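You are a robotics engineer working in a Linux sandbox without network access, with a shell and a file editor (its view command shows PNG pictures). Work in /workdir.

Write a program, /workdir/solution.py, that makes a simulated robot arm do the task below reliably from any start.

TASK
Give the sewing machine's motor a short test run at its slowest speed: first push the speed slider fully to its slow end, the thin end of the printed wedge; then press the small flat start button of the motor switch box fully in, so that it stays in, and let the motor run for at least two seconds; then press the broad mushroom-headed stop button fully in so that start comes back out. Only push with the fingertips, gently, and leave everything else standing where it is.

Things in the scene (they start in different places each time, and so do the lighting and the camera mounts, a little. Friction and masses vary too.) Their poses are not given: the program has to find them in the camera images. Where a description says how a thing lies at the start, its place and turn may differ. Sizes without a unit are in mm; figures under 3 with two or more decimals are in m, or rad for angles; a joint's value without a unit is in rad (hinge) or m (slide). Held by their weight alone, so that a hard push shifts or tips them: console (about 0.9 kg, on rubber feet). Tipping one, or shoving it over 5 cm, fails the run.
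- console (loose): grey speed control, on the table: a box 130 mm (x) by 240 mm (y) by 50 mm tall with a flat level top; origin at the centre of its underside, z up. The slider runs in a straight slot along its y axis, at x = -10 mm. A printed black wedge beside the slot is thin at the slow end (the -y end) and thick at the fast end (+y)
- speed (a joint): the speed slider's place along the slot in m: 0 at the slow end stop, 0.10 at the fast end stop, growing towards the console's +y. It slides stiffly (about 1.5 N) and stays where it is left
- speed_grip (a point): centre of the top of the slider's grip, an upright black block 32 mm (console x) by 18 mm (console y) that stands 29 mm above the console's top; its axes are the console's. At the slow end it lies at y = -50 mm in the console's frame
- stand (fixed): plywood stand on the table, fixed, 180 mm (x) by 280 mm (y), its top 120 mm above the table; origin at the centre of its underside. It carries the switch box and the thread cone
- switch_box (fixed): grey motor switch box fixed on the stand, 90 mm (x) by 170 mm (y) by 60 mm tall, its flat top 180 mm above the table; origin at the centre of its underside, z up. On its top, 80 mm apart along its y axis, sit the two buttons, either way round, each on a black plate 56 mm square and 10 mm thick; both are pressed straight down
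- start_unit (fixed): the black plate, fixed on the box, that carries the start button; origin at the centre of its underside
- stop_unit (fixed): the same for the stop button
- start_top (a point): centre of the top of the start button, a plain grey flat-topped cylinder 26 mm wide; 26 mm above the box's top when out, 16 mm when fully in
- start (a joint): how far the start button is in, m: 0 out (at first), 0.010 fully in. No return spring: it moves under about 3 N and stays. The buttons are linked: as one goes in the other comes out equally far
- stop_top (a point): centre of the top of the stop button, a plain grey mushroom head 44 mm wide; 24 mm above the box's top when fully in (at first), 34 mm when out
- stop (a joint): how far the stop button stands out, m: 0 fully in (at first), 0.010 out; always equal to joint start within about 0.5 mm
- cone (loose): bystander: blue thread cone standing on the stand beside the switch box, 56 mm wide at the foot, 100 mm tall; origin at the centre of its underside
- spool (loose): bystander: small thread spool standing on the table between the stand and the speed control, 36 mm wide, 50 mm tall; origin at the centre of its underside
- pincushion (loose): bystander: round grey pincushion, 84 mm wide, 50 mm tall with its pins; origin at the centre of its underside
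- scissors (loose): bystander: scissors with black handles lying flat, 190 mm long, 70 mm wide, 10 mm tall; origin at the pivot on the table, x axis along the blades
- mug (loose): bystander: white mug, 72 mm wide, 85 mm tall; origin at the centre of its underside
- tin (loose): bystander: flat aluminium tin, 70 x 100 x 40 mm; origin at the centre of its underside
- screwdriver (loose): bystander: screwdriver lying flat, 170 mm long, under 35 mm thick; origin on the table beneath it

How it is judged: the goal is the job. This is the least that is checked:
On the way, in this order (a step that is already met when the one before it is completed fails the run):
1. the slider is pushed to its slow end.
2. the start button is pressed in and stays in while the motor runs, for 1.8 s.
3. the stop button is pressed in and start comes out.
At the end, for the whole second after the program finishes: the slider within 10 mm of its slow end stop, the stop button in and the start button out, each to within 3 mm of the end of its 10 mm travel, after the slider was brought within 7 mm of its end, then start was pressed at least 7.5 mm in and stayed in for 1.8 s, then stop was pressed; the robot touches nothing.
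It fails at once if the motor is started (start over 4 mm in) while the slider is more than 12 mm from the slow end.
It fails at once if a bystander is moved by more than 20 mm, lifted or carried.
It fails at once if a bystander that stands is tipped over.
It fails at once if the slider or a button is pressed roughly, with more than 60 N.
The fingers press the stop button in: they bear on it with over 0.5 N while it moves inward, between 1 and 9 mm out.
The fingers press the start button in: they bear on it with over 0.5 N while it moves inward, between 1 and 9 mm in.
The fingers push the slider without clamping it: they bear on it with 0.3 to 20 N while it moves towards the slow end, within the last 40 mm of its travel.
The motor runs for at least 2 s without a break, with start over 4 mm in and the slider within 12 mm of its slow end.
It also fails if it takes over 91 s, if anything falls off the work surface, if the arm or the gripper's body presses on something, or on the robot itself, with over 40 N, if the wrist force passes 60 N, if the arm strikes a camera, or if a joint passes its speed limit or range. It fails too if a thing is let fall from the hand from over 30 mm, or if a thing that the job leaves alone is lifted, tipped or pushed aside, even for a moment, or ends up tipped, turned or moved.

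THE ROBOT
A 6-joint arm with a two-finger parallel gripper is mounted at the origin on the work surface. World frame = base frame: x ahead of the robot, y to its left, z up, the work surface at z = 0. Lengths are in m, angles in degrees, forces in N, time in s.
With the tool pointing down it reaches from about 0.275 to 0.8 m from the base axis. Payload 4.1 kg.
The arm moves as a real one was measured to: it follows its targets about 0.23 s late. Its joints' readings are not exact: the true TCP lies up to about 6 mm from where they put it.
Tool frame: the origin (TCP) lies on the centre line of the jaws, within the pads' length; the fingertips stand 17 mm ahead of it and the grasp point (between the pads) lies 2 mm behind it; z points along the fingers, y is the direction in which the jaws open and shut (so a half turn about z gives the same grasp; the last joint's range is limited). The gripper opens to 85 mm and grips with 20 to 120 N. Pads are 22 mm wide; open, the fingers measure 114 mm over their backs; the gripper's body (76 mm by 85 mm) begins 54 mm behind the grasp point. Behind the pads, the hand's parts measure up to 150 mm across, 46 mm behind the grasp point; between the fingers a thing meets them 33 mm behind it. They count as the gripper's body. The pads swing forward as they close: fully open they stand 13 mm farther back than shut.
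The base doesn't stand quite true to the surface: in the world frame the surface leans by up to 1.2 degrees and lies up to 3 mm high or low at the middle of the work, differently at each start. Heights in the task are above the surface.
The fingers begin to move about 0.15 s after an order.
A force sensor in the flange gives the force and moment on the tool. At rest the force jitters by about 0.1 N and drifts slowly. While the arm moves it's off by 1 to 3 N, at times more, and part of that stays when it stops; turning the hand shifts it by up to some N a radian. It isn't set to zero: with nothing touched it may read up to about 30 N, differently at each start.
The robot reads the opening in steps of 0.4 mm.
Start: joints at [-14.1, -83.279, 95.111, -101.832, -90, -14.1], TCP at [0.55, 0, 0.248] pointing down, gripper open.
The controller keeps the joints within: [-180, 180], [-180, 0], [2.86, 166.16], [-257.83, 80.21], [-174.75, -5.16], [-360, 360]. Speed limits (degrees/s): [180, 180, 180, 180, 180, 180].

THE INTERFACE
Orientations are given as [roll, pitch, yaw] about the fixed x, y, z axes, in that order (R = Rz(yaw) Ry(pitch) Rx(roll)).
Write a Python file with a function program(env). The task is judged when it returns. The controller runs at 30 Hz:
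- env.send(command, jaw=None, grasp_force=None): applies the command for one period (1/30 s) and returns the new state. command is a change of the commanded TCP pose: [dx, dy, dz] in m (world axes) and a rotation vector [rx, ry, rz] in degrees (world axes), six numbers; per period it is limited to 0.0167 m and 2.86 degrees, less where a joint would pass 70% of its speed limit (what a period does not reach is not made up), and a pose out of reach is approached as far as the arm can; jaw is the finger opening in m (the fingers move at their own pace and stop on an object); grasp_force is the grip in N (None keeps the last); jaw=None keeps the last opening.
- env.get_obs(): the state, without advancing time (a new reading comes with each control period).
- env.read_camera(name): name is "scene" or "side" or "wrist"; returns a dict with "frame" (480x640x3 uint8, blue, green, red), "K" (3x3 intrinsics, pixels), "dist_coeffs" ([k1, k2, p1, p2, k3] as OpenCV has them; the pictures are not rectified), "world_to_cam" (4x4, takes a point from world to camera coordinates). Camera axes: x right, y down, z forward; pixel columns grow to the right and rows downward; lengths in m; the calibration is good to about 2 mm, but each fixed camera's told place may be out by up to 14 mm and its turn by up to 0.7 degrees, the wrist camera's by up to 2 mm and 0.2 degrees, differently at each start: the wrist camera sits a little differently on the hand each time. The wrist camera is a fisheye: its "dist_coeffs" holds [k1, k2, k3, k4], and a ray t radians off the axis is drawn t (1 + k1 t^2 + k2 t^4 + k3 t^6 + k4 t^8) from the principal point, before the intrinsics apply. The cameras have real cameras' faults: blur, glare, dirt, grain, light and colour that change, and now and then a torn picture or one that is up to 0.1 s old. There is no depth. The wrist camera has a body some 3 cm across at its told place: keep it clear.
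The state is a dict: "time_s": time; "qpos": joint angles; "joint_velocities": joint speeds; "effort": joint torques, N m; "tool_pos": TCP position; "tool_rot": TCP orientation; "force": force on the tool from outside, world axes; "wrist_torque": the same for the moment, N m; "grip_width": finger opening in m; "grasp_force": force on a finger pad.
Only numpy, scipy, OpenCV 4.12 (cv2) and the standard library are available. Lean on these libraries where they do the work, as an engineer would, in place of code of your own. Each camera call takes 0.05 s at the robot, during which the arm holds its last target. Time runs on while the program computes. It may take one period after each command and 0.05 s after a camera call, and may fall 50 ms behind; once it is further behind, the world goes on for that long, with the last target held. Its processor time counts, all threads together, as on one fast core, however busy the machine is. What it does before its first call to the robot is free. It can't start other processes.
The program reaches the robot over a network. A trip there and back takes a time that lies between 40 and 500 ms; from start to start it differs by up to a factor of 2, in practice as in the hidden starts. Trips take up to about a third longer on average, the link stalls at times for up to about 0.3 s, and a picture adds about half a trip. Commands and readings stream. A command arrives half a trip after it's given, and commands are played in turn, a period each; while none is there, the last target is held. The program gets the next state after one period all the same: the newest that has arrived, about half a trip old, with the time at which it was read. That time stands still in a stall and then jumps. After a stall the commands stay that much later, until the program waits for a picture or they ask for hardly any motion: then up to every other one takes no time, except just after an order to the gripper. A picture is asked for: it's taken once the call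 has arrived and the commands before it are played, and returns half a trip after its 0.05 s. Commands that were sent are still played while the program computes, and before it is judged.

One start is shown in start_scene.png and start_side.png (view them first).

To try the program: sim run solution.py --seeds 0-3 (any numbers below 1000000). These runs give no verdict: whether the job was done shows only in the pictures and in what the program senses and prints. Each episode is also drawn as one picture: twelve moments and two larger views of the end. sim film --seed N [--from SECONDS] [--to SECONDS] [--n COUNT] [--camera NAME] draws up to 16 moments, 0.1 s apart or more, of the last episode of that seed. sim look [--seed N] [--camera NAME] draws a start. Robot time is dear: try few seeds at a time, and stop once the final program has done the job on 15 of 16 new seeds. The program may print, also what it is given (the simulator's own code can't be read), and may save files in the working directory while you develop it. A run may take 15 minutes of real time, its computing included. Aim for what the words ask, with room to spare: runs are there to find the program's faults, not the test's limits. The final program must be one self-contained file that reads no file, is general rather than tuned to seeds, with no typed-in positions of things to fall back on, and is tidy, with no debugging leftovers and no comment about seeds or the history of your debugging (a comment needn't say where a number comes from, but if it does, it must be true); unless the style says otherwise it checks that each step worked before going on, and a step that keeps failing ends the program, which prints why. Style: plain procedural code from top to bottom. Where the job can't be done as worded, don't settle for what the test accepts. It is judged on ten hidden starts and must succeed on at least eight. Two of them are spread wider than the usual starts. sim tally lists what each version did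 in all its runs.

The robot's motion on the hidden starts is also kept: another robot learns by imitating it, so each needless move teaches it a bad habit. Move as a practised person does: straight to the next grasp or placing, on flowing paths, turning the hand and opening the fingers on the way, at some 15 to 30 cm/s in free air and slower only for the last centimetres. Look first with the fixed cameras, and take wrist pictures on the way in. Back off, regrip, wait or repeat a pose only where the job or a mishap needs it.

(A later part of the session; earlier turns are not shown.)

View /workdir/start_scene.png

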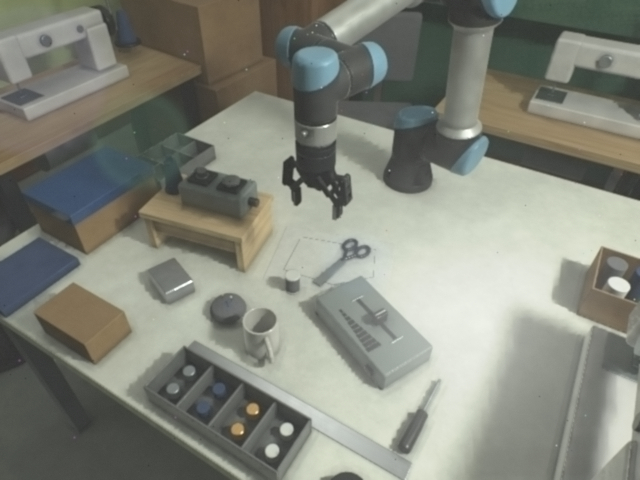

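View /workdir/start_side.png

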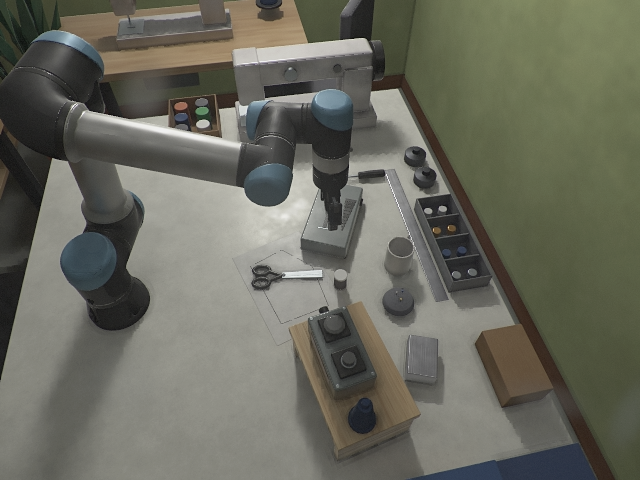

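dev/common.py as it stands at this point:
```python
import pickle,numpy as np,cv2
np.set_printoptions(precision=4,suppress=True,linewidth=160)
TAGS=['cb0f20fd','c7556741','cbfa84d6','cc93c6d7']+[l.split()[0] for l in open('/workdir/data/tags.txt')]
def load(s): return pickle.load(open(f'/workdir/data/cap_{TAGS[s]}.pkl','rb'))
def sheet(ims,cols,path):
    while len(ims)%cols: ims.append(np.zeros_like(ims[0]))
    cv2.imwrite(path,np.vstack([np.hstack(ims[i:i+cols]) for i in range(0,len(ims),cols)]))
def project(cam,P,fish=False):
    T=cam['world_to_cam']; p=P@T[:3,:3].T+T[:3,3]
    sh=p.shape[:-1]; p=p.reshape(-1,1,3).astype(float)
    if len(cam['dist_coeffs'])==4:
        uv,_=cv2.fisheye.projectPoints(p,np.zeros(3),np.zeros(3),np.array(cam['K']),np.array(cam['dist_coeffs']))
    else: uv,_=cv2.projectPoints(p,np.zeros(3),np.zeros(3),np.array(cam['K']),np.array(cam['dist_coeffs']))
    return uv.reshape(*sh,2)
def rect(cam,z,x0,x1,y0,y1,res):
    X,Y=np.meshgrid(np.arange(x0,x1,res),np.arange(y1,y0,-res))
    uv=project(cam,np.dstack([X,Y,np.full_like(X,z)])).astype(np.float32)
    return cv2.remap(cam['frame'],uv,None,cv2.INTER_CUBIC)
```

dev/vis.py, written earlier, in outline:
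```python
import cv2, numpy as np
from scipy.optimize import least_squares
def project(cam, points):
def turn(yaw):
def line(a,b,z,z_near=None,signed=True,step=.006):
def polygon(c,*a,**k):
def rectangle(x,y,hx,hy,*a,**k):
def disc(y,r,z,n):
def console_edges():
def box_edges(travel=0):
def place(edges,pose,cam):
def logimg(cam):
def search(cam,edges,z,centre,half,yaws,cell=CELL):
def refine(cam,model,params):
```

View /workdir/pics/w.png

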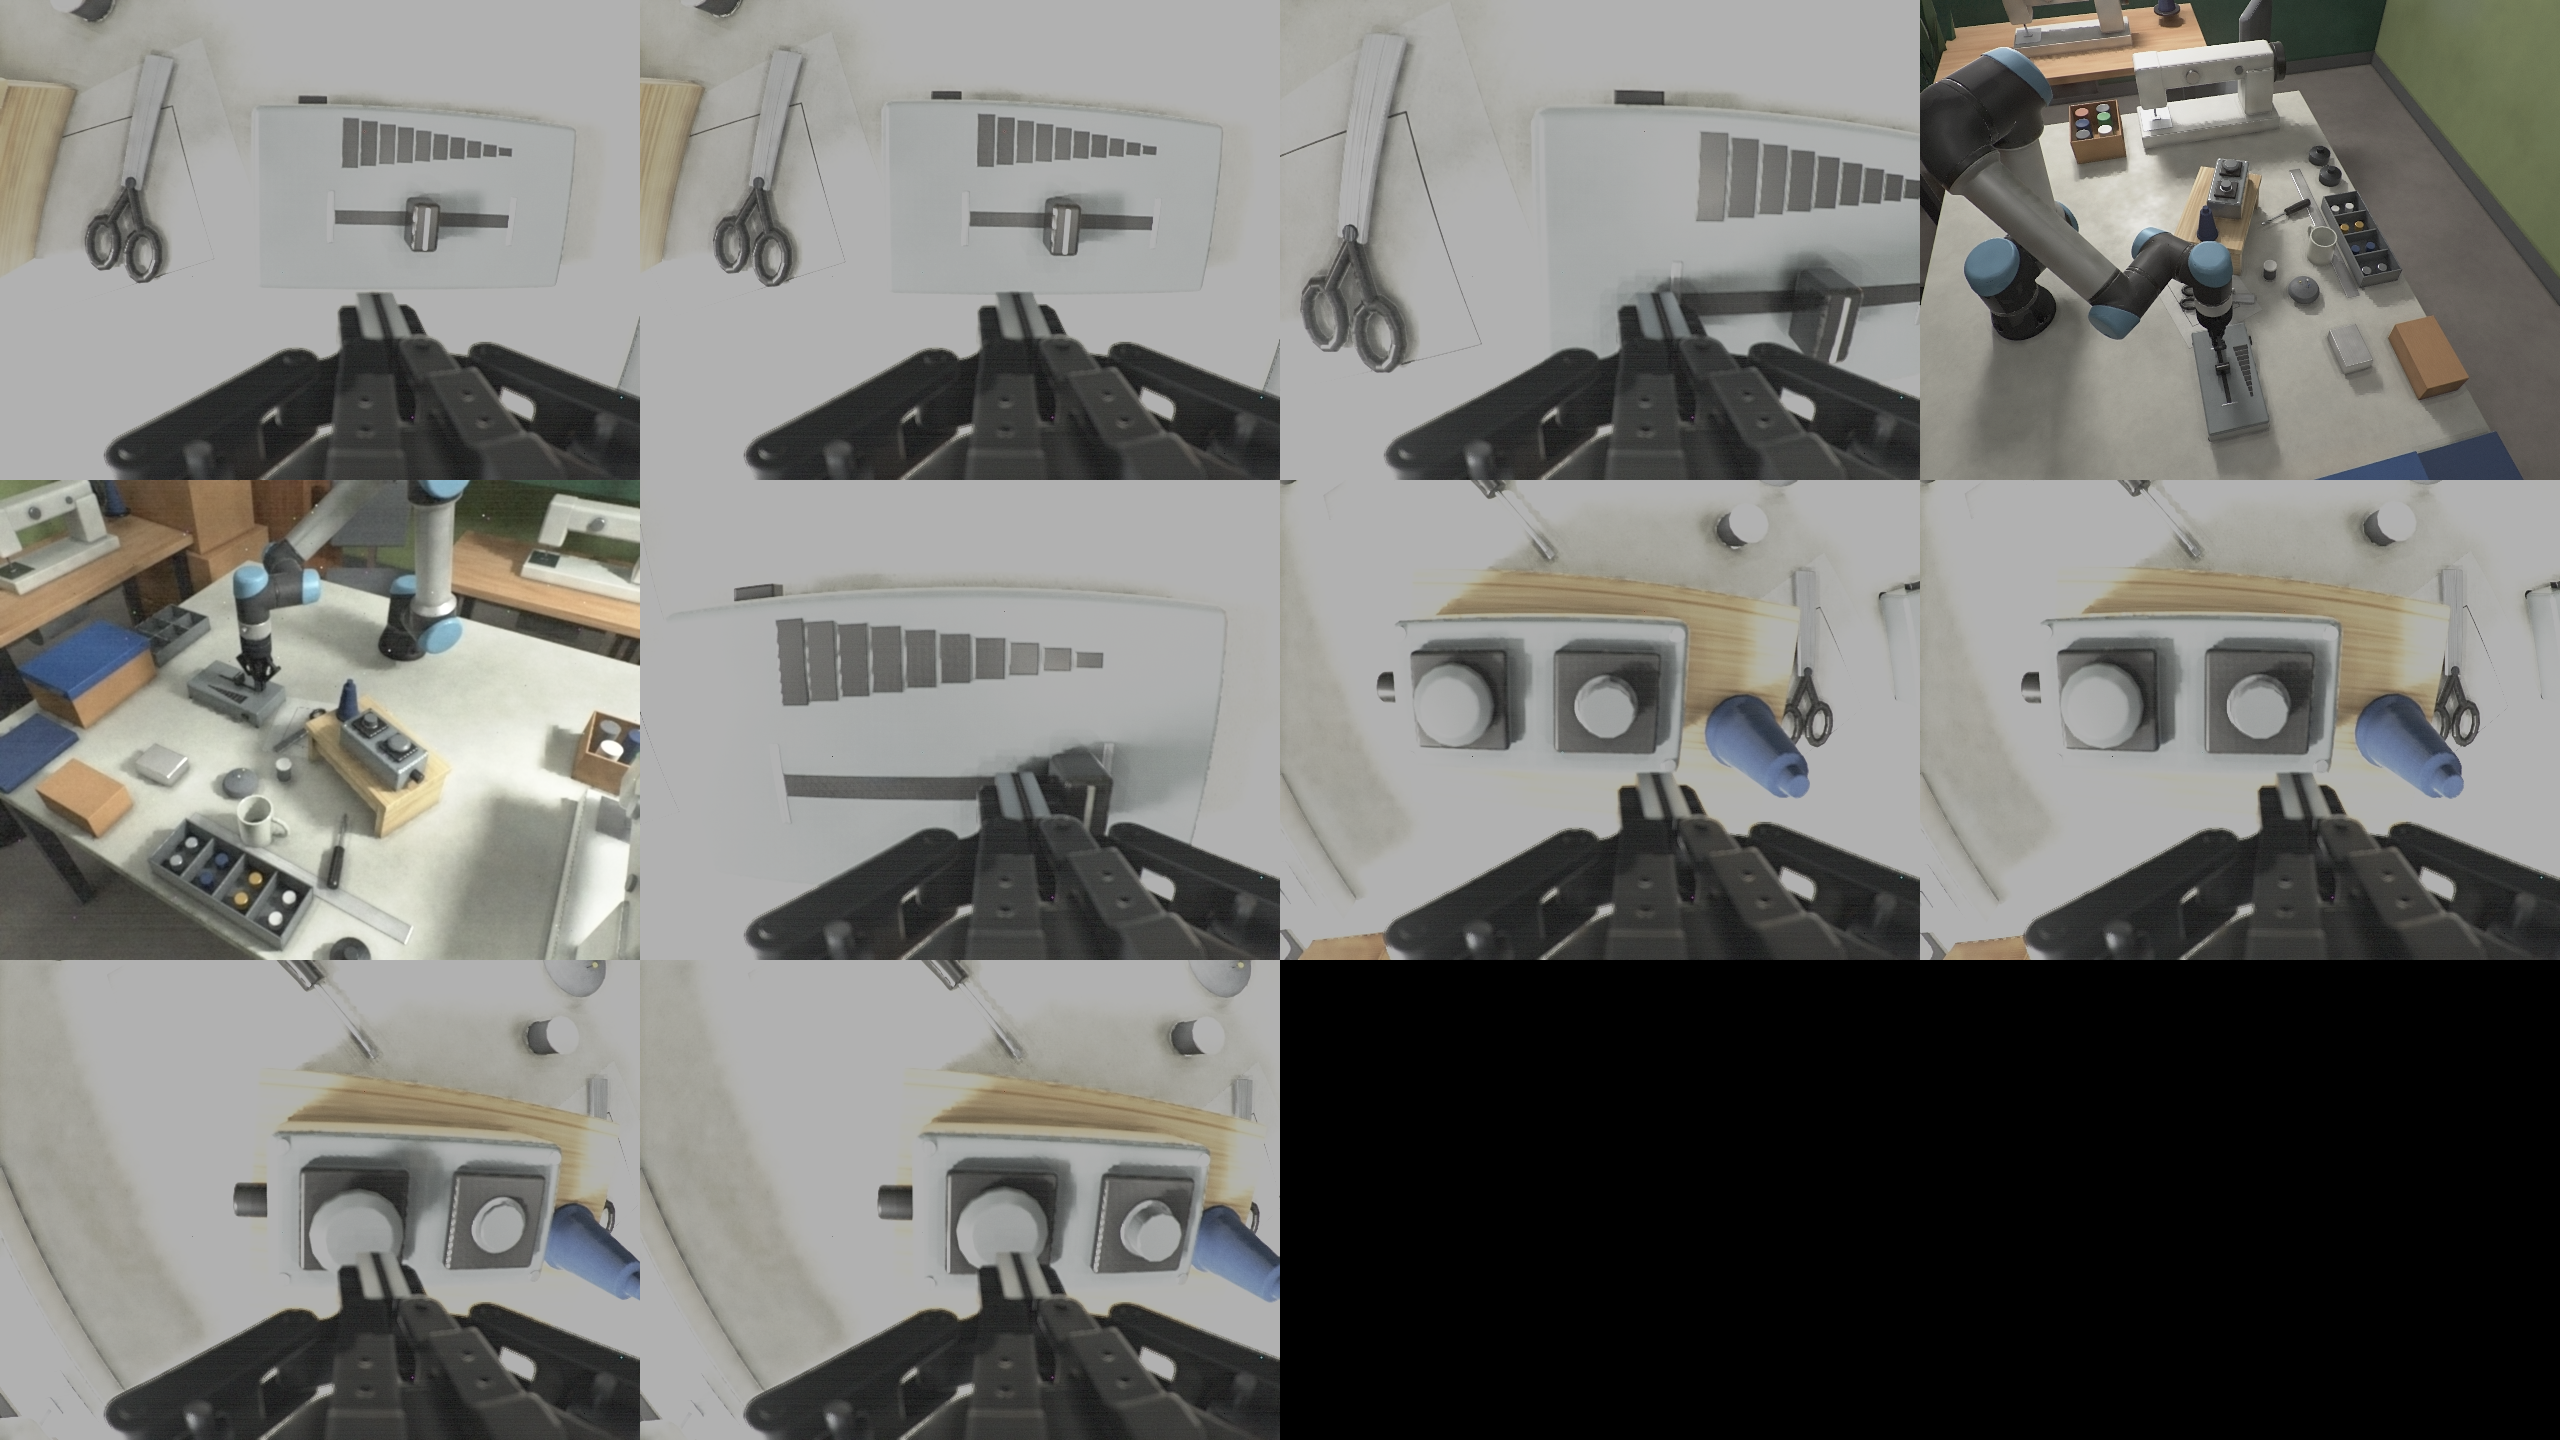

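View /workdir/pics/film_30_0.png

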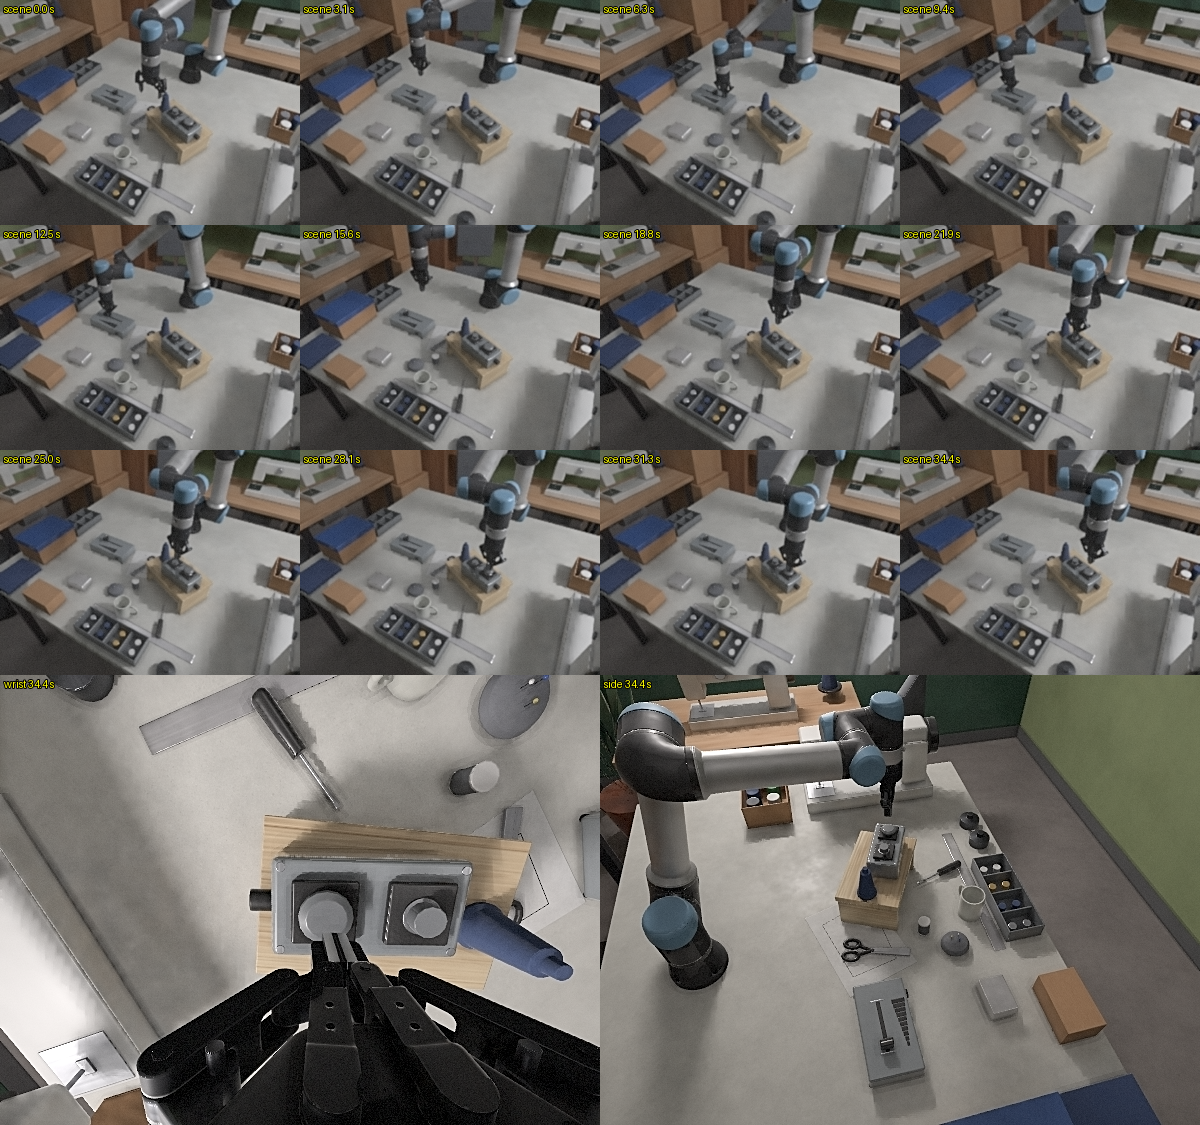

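```bash
cd /workdir/dev; python3 - <<'E'
from common import *
from vis import *
ims=[]
for tag,b0 in (('cb0f20fd',[.567,.1654,.1854,2.758,0]),('c7556741',[.419,-.3193,.1834,.264,0])):
    log,pics=pickle.load(open(f'../data/exp_{tag}.pkl','rb'))
    c=pics[9][1]; b=np.array(b0)
    p,n=place(box_edges(),b,c); uv=project(c,p); x0,y0=(uv.mean(0)-[170,100]).astype(int)
    im=cv2.resize(cv2.normalize(c['frame'][y0:y0+200,x0:x0+340],None,0,255,cv2.NORM_MINMAX),None,fx=4,fy=4,interpolation=cv2.INTER_CUBIC)
    for u in (uv-[x0,y0]+.5)*4: cv2.circle(im,tuple(u.astype(int)),2,(0,0,255),-1)
    ims.append(im)
sheet(ims,1,'../pics/r.png')
sheet([p[1]['frame'] for p in pics[2:] if p[0]=='wrist'][1:],3,'../pics/w.png')
np.set_printoptions(precision=1)
f0=log[0,8:11]
for r in log[200:420:3]: print('%.2f'%r[0],r[5:8]*1000-[434.77,179.48,52.8],r[8:11]-f0)
E
```

View /workdir/pics/r.png

View /workdir/pics/w.png

```text
9.10 [-10.4 -21.6  29. ] [-1.6  2.   0.7]
9.21 [-10.4 -21.7  29. ] [-1.6  1.9  0.9]
9.31 [-10.4 -21.9  29. ] [-1.5  2.3  0.8]
9.41 [-10.4 -22.3  29. ] [-1.6  2.3  0.8]
9.50 [-10.4 -22.7  29. ] [-1.4  2.1  0.7]
9.61 [-10.4 -23.2  29. ] [-1.6  2.3  1.1]
9.70 [-10.4 -23.6  29. ] [-1.4  2.2  1.2]
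9.80 [-10.4 -24.1  28.9] [-1.9  2.   1.4]
9.91 [-10.4 -24.7  28.9] [-1.9  2.   0.8]
10.01 [-10.5 -25.1  28.9] [-1.7  2.   0.6]
10.10 [-10.5 -25.6  28.9] [-1.6  2.   0.6]
10.21 [-10.5 -26.1  28.9] [-1.3  1.9  1. ]
10.30 [-10.4 -26.6  29. ] [-1.2  1.8  0.7]
10.41 [-10.5 -27.1  28.9] [-1.3  1.9  0.9]
10.51 [-10.5 -27.7  28.9] [-1.   2.1  1. ]
10.61 [-10.5 -28.2  29. ] [-1.1  2.2  0.6]
10.70 [-10.5 -28.6  28.9] [-1.4  2.   0.9]
10.80 [-10.5 -29.1  28.9] [-1.5  2.1  0.8]
10.91 [-10.5 -29.7  28.9] [-1.   2.2  0.8]
11.01 [-10.5 -30.1  29. ] [-1.4  2.   0.6]
11.11 [-10.5 -30.5  29. ] [-1.3  5.4  1. ]
11.21 [-10.5 -31.   29. ] [-0.1  4.3  0.1]
11.29 [-10.5 -31.4  29. ] [ 0.3  4.  -0.4]
11.39 [-10.5 -31.9  29. ] [ 0.7  4.2 -0.5]
11.51 [-10.4 -32.5  29. ] [ 0.7  3.9 -0.5]
11.60 [-10.4 -32.9  29. ] [ 0.3  4.3 -0.4]
11.71 [-10.5 -33.5  29. ] [ 0.4  3.9 -0.7]
11.80 [-10.5 -33.9  29. ] [ 0.2  4.1 -0.7]
11.91 [-10.5 -34.5  29. ] [ 0.3  4.1 -0.5]
12.01 [-10.5 -35.   29. ] [ 0.6  3.7 -0.5]
12.11 [-10.5 -35.5  29. ] [ 0.3  3.8 -0.6]
12.19 [-10.5 -35.9  29. ] [ 0.3  4.2 -0.3]
12.31 [-10.5 -36.3  29. ] [ 0.3  4.2 -0.3]
12.40 [-10.5 -36.4  29. ] [ 0.3  3.9 -0.2]
12.78 [-10.5 -36.5  29. ] [ 0.1  4.3 -0. ]
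12.88 [-10.5 -36.5  29. ] [0.2 4.1 0. ]
12.98 [-10.5 -36.6  29. ] [ 0.6  3.6 -1.1]
13.07 [-10.7 -36.5  29.5] [ 0.1  3.3 -2.4]
13.18 [-10.6 -36.5  31.8] [-0.1  1.3 -0.9]
13.28 [-10.5 -36.2  35.9] [ 0.7  0.9 -0.4]
13.38 [-10.4 -35.8  42.1] [-0.   0.5 -0.8]
13.48 [-10.3 -35.2  50.4] [-0.4 -0.2 -0.4]
13.58 [-10.2 -34.7  60.5] [-0.8 -0.1 -0.6]
13.68 [-10.1 -34.2  72.6] [ 0.5 -0.3 -0.9]
13.78 [-10.  -34.   85.5] [ 0.7 -0.2 -0.5]
13.88 [ -9.9 -34.2 102.7] [ 0.7 -0.7 -0.3]
13.98 [ -9.8 -35.1 120.2] [0.1 0.7 0.2]
14.07 [ -9.7 -37.  137.4] [ 0.5  0.6 -0.4]
14.18 [ -9.7 -41.4 158.7] [2.2 0.  0.9]
14.28 [ -9.9 -48.5 178.6] [-0.5  0.7  0.4]
14.38 [-10.1 -58.5 196. ] [-0.3  0.8  0.7]
14.48 [-10.6 -74.8 214. ] [-0.6  1.9 -0.8]
14.58 [-11.2 -93.5 227.4] [-0.2  2.  -0. ]
14.68 [ -12.  -114.8  237.5] [0.6 0.7 0.2]
14.78 [ -12.8 -137.8  244.9] [ 1.3  0.2 -0. ]
14.88 [ -13.6 -159.8  249.6] [1.  0.3 1.2]
14.97 [ -14.5 -184.1  253. ] [0.9 0.7 0.3]
15.08 [ -15.4 -210.7  255.2] [0.9 0.4 0.7]
15.18 [ -16.3 -235.1  256.1] [ 0.6  0.8 -0.9]
15.28 [ -17.2 -259.2  256.2] [ 0.6  2.1 -0.3]
15.38 [ -18.2 -282.7  255.8] [1.9 0.  0.2]
15.47 [ -19.  -303.6  255. ] [1.1 0.6 0.9]
15.53 [ -19.5 -316.6  254.2] [0.7 1.8 0.1]
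15.68 [ -20.8 -348.4  251.9] [ 0.8  2.  -1.3]
15.78 [ -21.7 -366.6  250.2] [ 1.3  1.3 -1.2]
15.88 [ -22.4 -382.5  248.5] [1.1 1.6 0. ]
15.98 [ -23.  -398.3  246.5] [1.3 1.1 0.1]
16.08 [ -23.7 -413.4  244.2] [ 0.9  0.4 -0.7]
16.18 [ -24.2 -427.2  241.8] [0.3 2.3 0.2]
16.28 [ -24.8 -439.4  239.2] [ 1.6  1.9 -0.3]
16.71 [ -26.  -465.9  228.8] [1.3 1.6 0. ]
16.81 [ -26.1 -467.   227.9] [1.3 1.7 0.1]
16.91 [ -26.1 -467.5  227.5] [ 1.5  1.6 -0.1]
17.00 [ -26.1 -467.7  227.3] [1.4 1.8 0.3]
```

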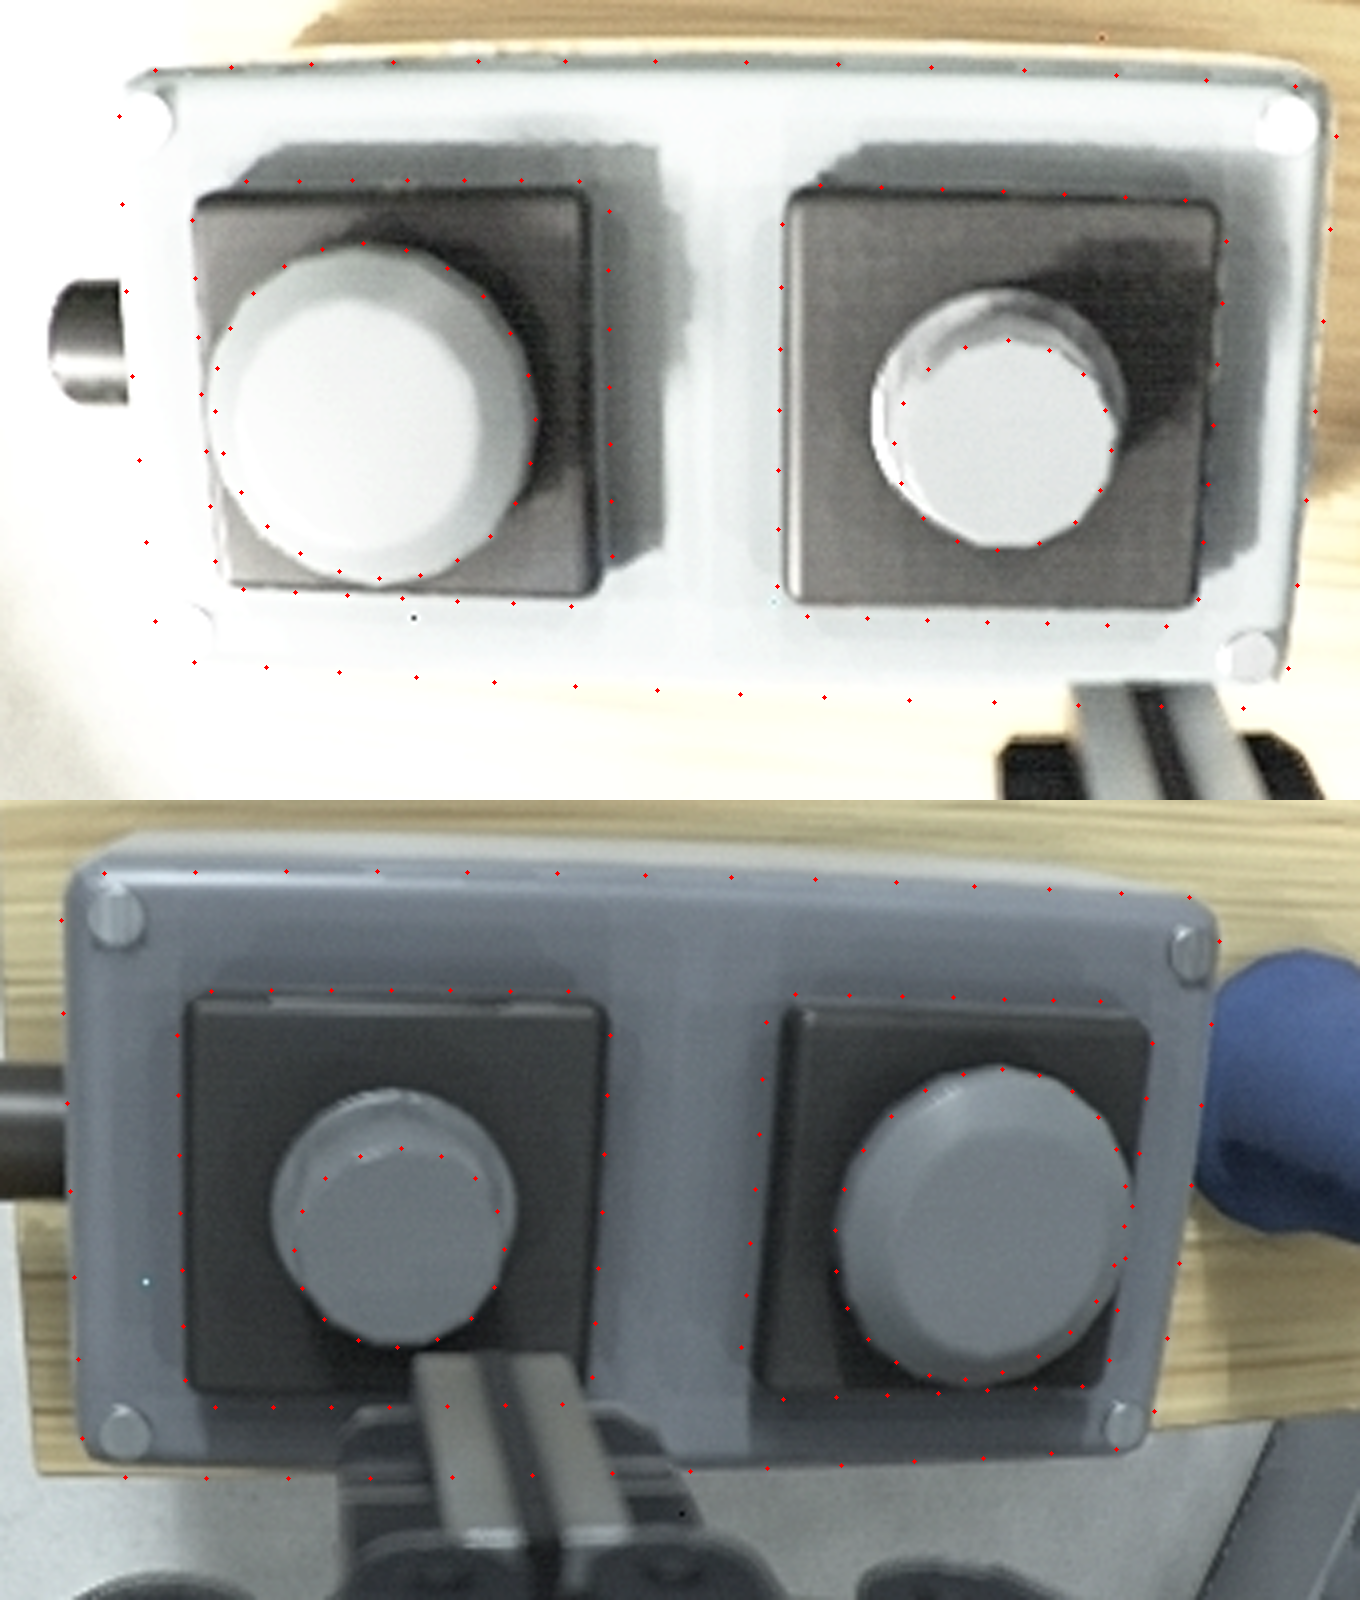

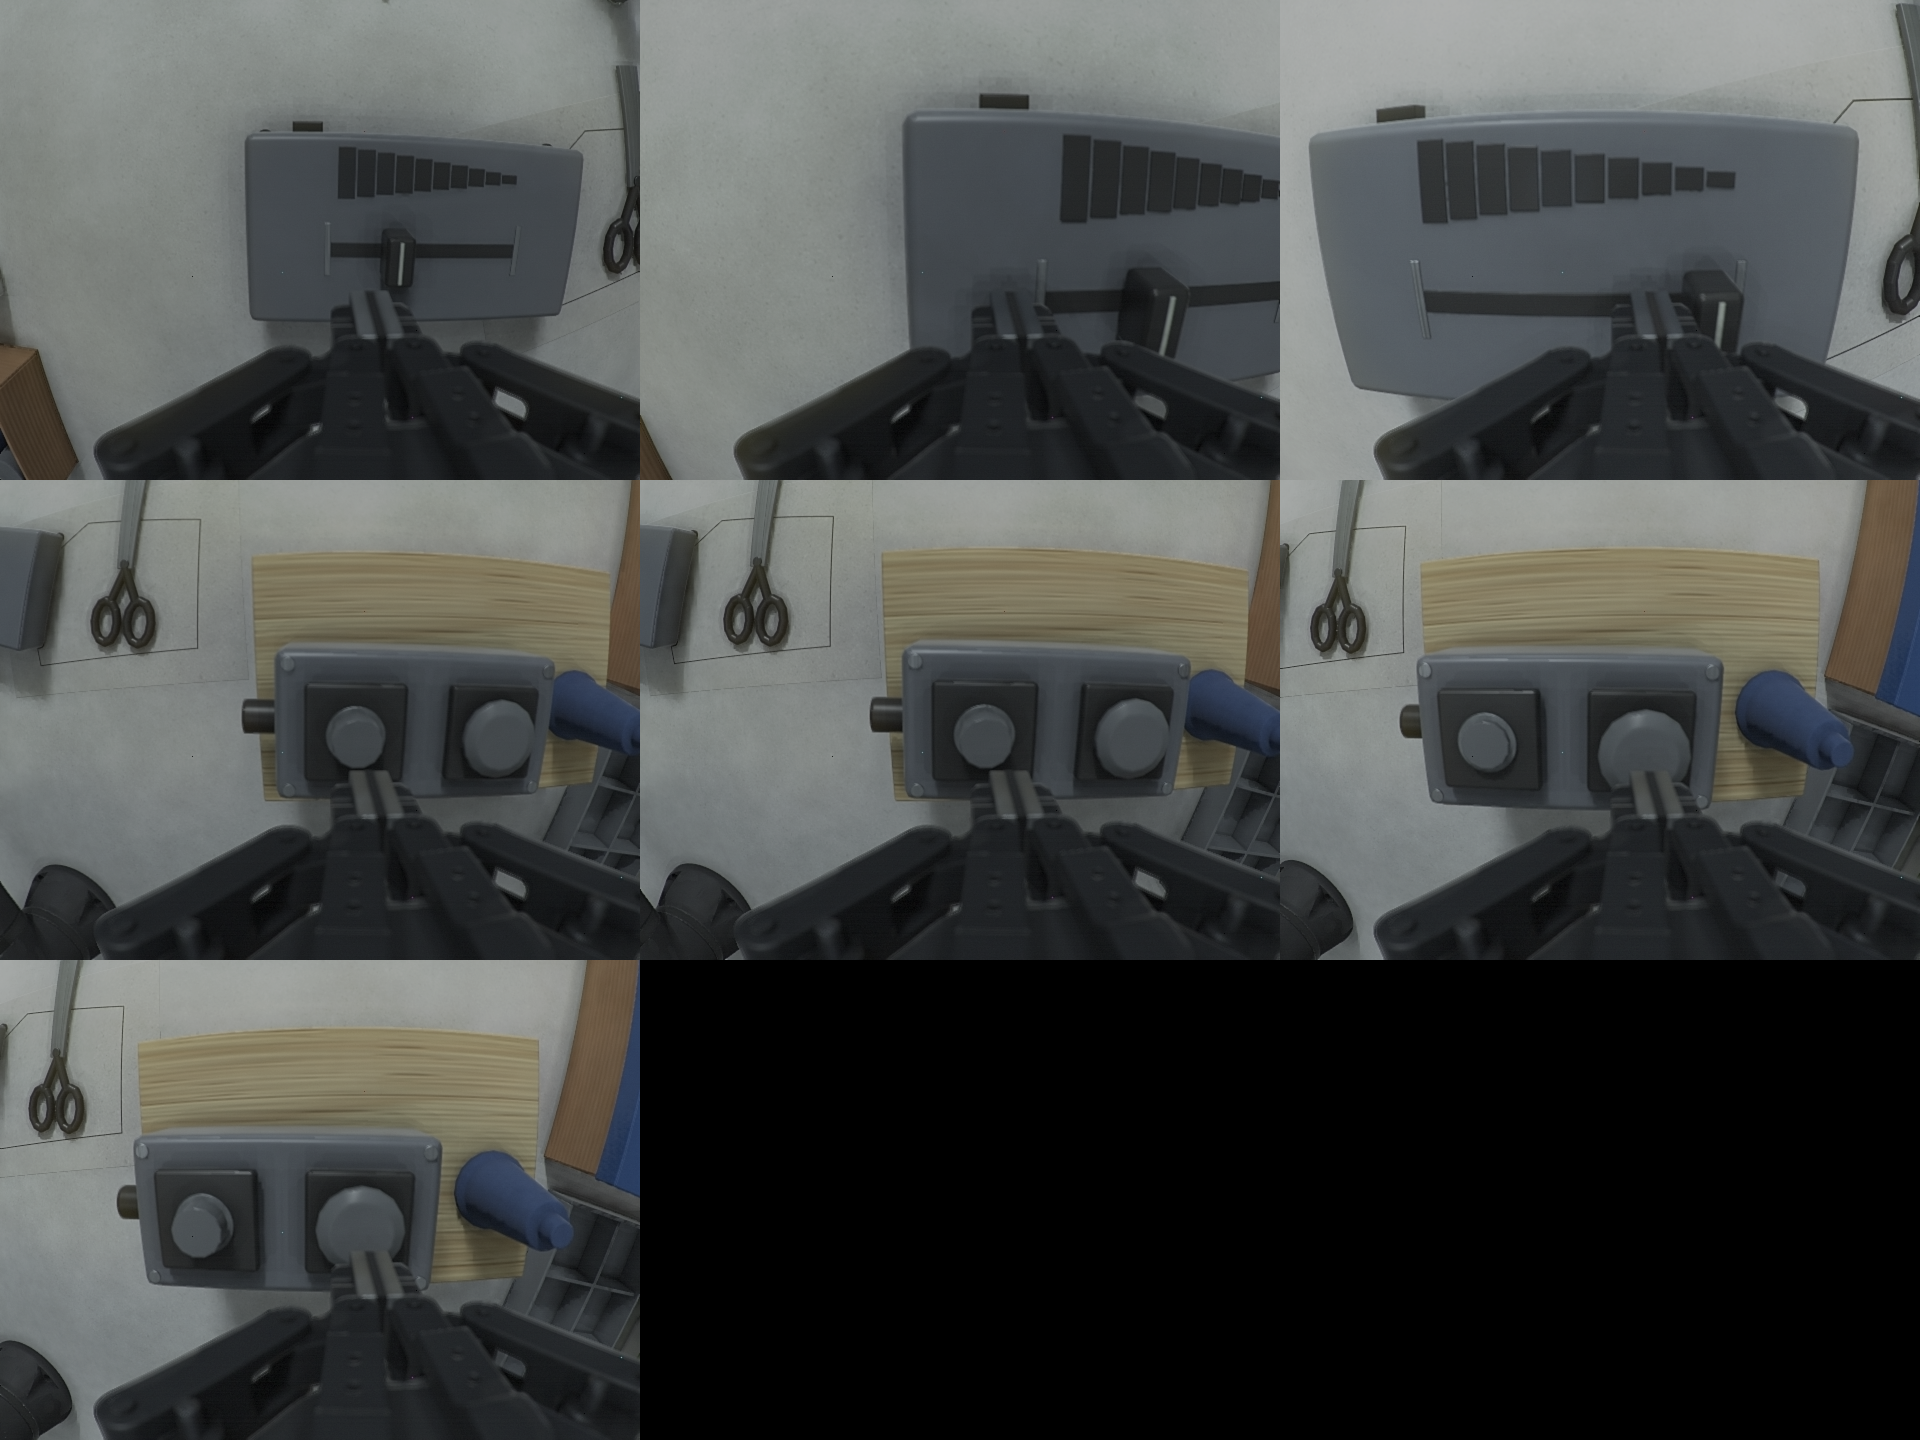

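```bash
cd /workdir/dev; cat > vis2.py <<'E'
from vis import *
def console_fine():
    e=line((-.005,-.063),(-.005,.063),0)+line((-.015,.063),(-.015,-.063),0)
    for i in range(10):
        e+=rectangle(.04,(i-4.5)*.0124,.003+i*.00153,.0056,0,step=.008)
    return np.array(e)
def box_fine(rim=.019,r=.022):
    return np.array(rectangle(0,.04,.028,.028,.009,0.001,step=.007)+rectangle(0,-.04,.028,.028,.009,0.001,step=.007)
      +disc(.04,.013,.025,16)+disc(-.04,r,rim,28))
def refine2(cam,e,pose,reaches=(.004,.002,.0015)):
    g=cv2.GaussianBlur(cv2.cvtColor(cam['frame'],cv2.COLOR_BGR2GRAY).astype(np.float32),(0,0),.7); v=np.r_[pose,0]
    for reach in reaches:
        p,n=place(e,v,cam); p=p+v[4]*n
        off=np.linspace(-reach,reach,25)
        uv=project(cam,p[:,None]+off[None,:,None]*n[:,None])
        prof=cv2.remap(g,uv.astype(np.float32),None,cv2.INTER_CUBIC,borderMode=cv2.BORDER_REPLICATE)
        sl=np.gradient(prof,off*1000,axis=1)/(prof.mean(1,keepdims=True)+10)
        sl=np.where(e[:,6:]>0,sl,abs(sl))
        k=sl.argmax(1); rows=np.arange(len(e))
        ok=(sl[rows,k]>.03)&(k>0)&(k<24)
        q=uv[rows,k]; t=project(cam,p+.001*np.cross(n,[0,0,1]))-project(cam,p)
        m=t[:,::-1]*[1,-1]/np.linalg.norm(t,axis=1,keepdims=True)
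        def res(v):
            p,n=place(e,v,cam)
            return ((project(cam,p+v[4]*n)-q)*m).sum(1)[ok]
        sol=least_squares(res,v,loss='cauchy',f_scale=.7,x_scale=[1,1,1,10,1],max_nfev=8)
        v=sol.x
    return v,(abs(sol.fun)<1).sum()/len(e),np.median(abs(sol.fun))
E
python3 - <<'E'
from common import *
from vis2 import *
np.set_printoptions(precision=1)
S=np.array([1000,1000,1000,57.3,1000])
ims=[]
for tag,c0,b0 in (('cb0f20fd',[.4574,-.3024,.0475,-.0147],[.567,.1654,.1854,2.758]),('c7556741',[.4348,.1795,.0528,-.012],[.419,-.3193,.1834,.264])):
    log,pics=pickle.load(open(f'../data/exp_{tag}.pkl','rb'))
    for i in (2,3,4,7):
        c=pics[i][1]
        o=search(c,console_edges(),c0[2],c0[:2],(.03,.03),c0[3]+np.radians(np.arange(-8,9,2)),.002)[0]
        v,q,m=refine2(c,console_fine(),o[1:]); print(i,v*S,q,m,turn(v[3]).T@(pics[i][2]['tool_pos']-v[:3])*1000)
    for i in (8,9,11):
        c=pics[i][1]
        for rim in (.016,.018,.02):
            v,q,m=refine2(c,box_fine(rim),b0); print(i,rim,v*S,q,m)
    ims+=[cv2.resize(cv2.normalize(pics[i][1]['frame'][250:400,310:490],None,0,255,cv2.NORM_MINMAX),None,fx=4,fy=4,interpolation=cv2.INTER_CUBIC) for i in (7,3)]
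    c=pics[5][1]; u=project(c,pics[5][2]['tool_pos']).astype(int)
    c=pics[6][1]; u=project(c,pics[6][2]['tool_pos']).astype(int)
    ims.append(cv2.resize(c['frame'][u[1]-45:u[1]+30,u[0]-45:u[0]+45],None,fx=8,fy=8,interpolation=cv2.INTER_CUBIC))
sheet(ims,3,'../pics/r.png')
E
```

View /workdir/pics/r.png

```text
2 [ 457.8 -301.    50.6   -0.9   -0.3] 0.9196428571428571 0.3375995607200555 [-18.9  52.  145. ]
3 [ 457.9 -300.8   51.    -1.    -0.2] 0.9196428571428571 0.3341413852968017 [-19.8  50.5 139. ]
4 [ 458.2 -301.4   51.8   -1.    -0.3] 0.7321428571428571 0.47980420777731114 [-11.  77.  25.]
7 [ 457.3 -311.5   51.9   -0.4   -0.1] 0.7857142857142857 0.5182584025514213 [-10.2 -27.3  24.4]
8 0.016 [567.9 165.6 187.9 159.   -0.8] 0.6851851851851852 0.5159033248852982
8 0.018 [567.7 165.6 186.7 158.9  -0.7] 0.6759259259259259 0.4460290004905103
8 0.02 [567.3 165.5 185.4 158.9  -0.5] 0.6388888888888888 0.49916831046587357
9 0.016 [567.9 165.5 187.8 159.   -0.8] 0.75 0.5066436110997561
9 0.018 [567.7 165.6 186.8 158.9  -0.7] 0.7129629629629629 0.4297179275421194
9 0.02 [567.3 165.5 185.2 158.9  -0.5] 0.6481481481481481 0.5296050956578844
11 0.016 [566.4 164.4 184.6 159.1  -0.9] 0.5833333333333334 0.6171055190806126
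11 0.018 [566.4 164.4 184.7 159.   -0.9] 0.6203703703703703 0.5655704420197918
11 0.02 [566.2 164.2 184.2 159.   -0.9] 0.6018518518518519 0.7183213824627727
2 [434.4 178.3  51.7  -0.7  -0.2] 0.9196428571428571 0.34232465145393454 [  1.8  50.2 144.7]
3 [434.7 178.4  52.4  -0.8  -0.1] 0.9464285714285714 0.4105575062509656 [  0.6  51.6 137.6]
4 [434.3 178.2  52.8  -0.8   0. ] 0.75 0.4232025209512614 [-9.6 79.2 29.3]
7 [433.9 172.6  52.5  -0.3   0. ] 0.7767857142857143 0.48114135528768653 [ -9.5 -29.7  29.3]
8 0.016 [ 419.4 -319.1  186.3   14.    -0.6] 0.6574074074074074 0.39185739503037453
8 0.018 [ 419.3 -319.3  185.2   14.2   -0.6] 0.6759259259259259 0.529526506661888
8 0.02 [ 419.2 -319.4  184.    14.3   -0.4] 0.5185185185185185 0.6358010457517493
9 0.016 [ 419.3 -319.2  186.2   14.    -0.6] 0.6388888888888888 0.5351278119711819
9 0.018 [ 419.3 -319.2  185.2   14.2   -0.6] 0.6759259259259259 0.6549921769538758
9 0.02 [ 419.3 -319.3  184.1   14.5   -0.4] 0.5833333333333334 0.6319586874701771
11 0.016 [ 418.5 -319.3  184.1   13.9   -0.5] 0.7777777777777778 0.4252022349665304
11 0.018 [ 418.5 -319.2  183.7   14.1   -0.5] 0.6851851851851852 0.44545407274356036
11 0.02 [ 418.2 -319.   182.9   14.2   -0.4] 0.6203703703703703 0.41347172673461274
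```

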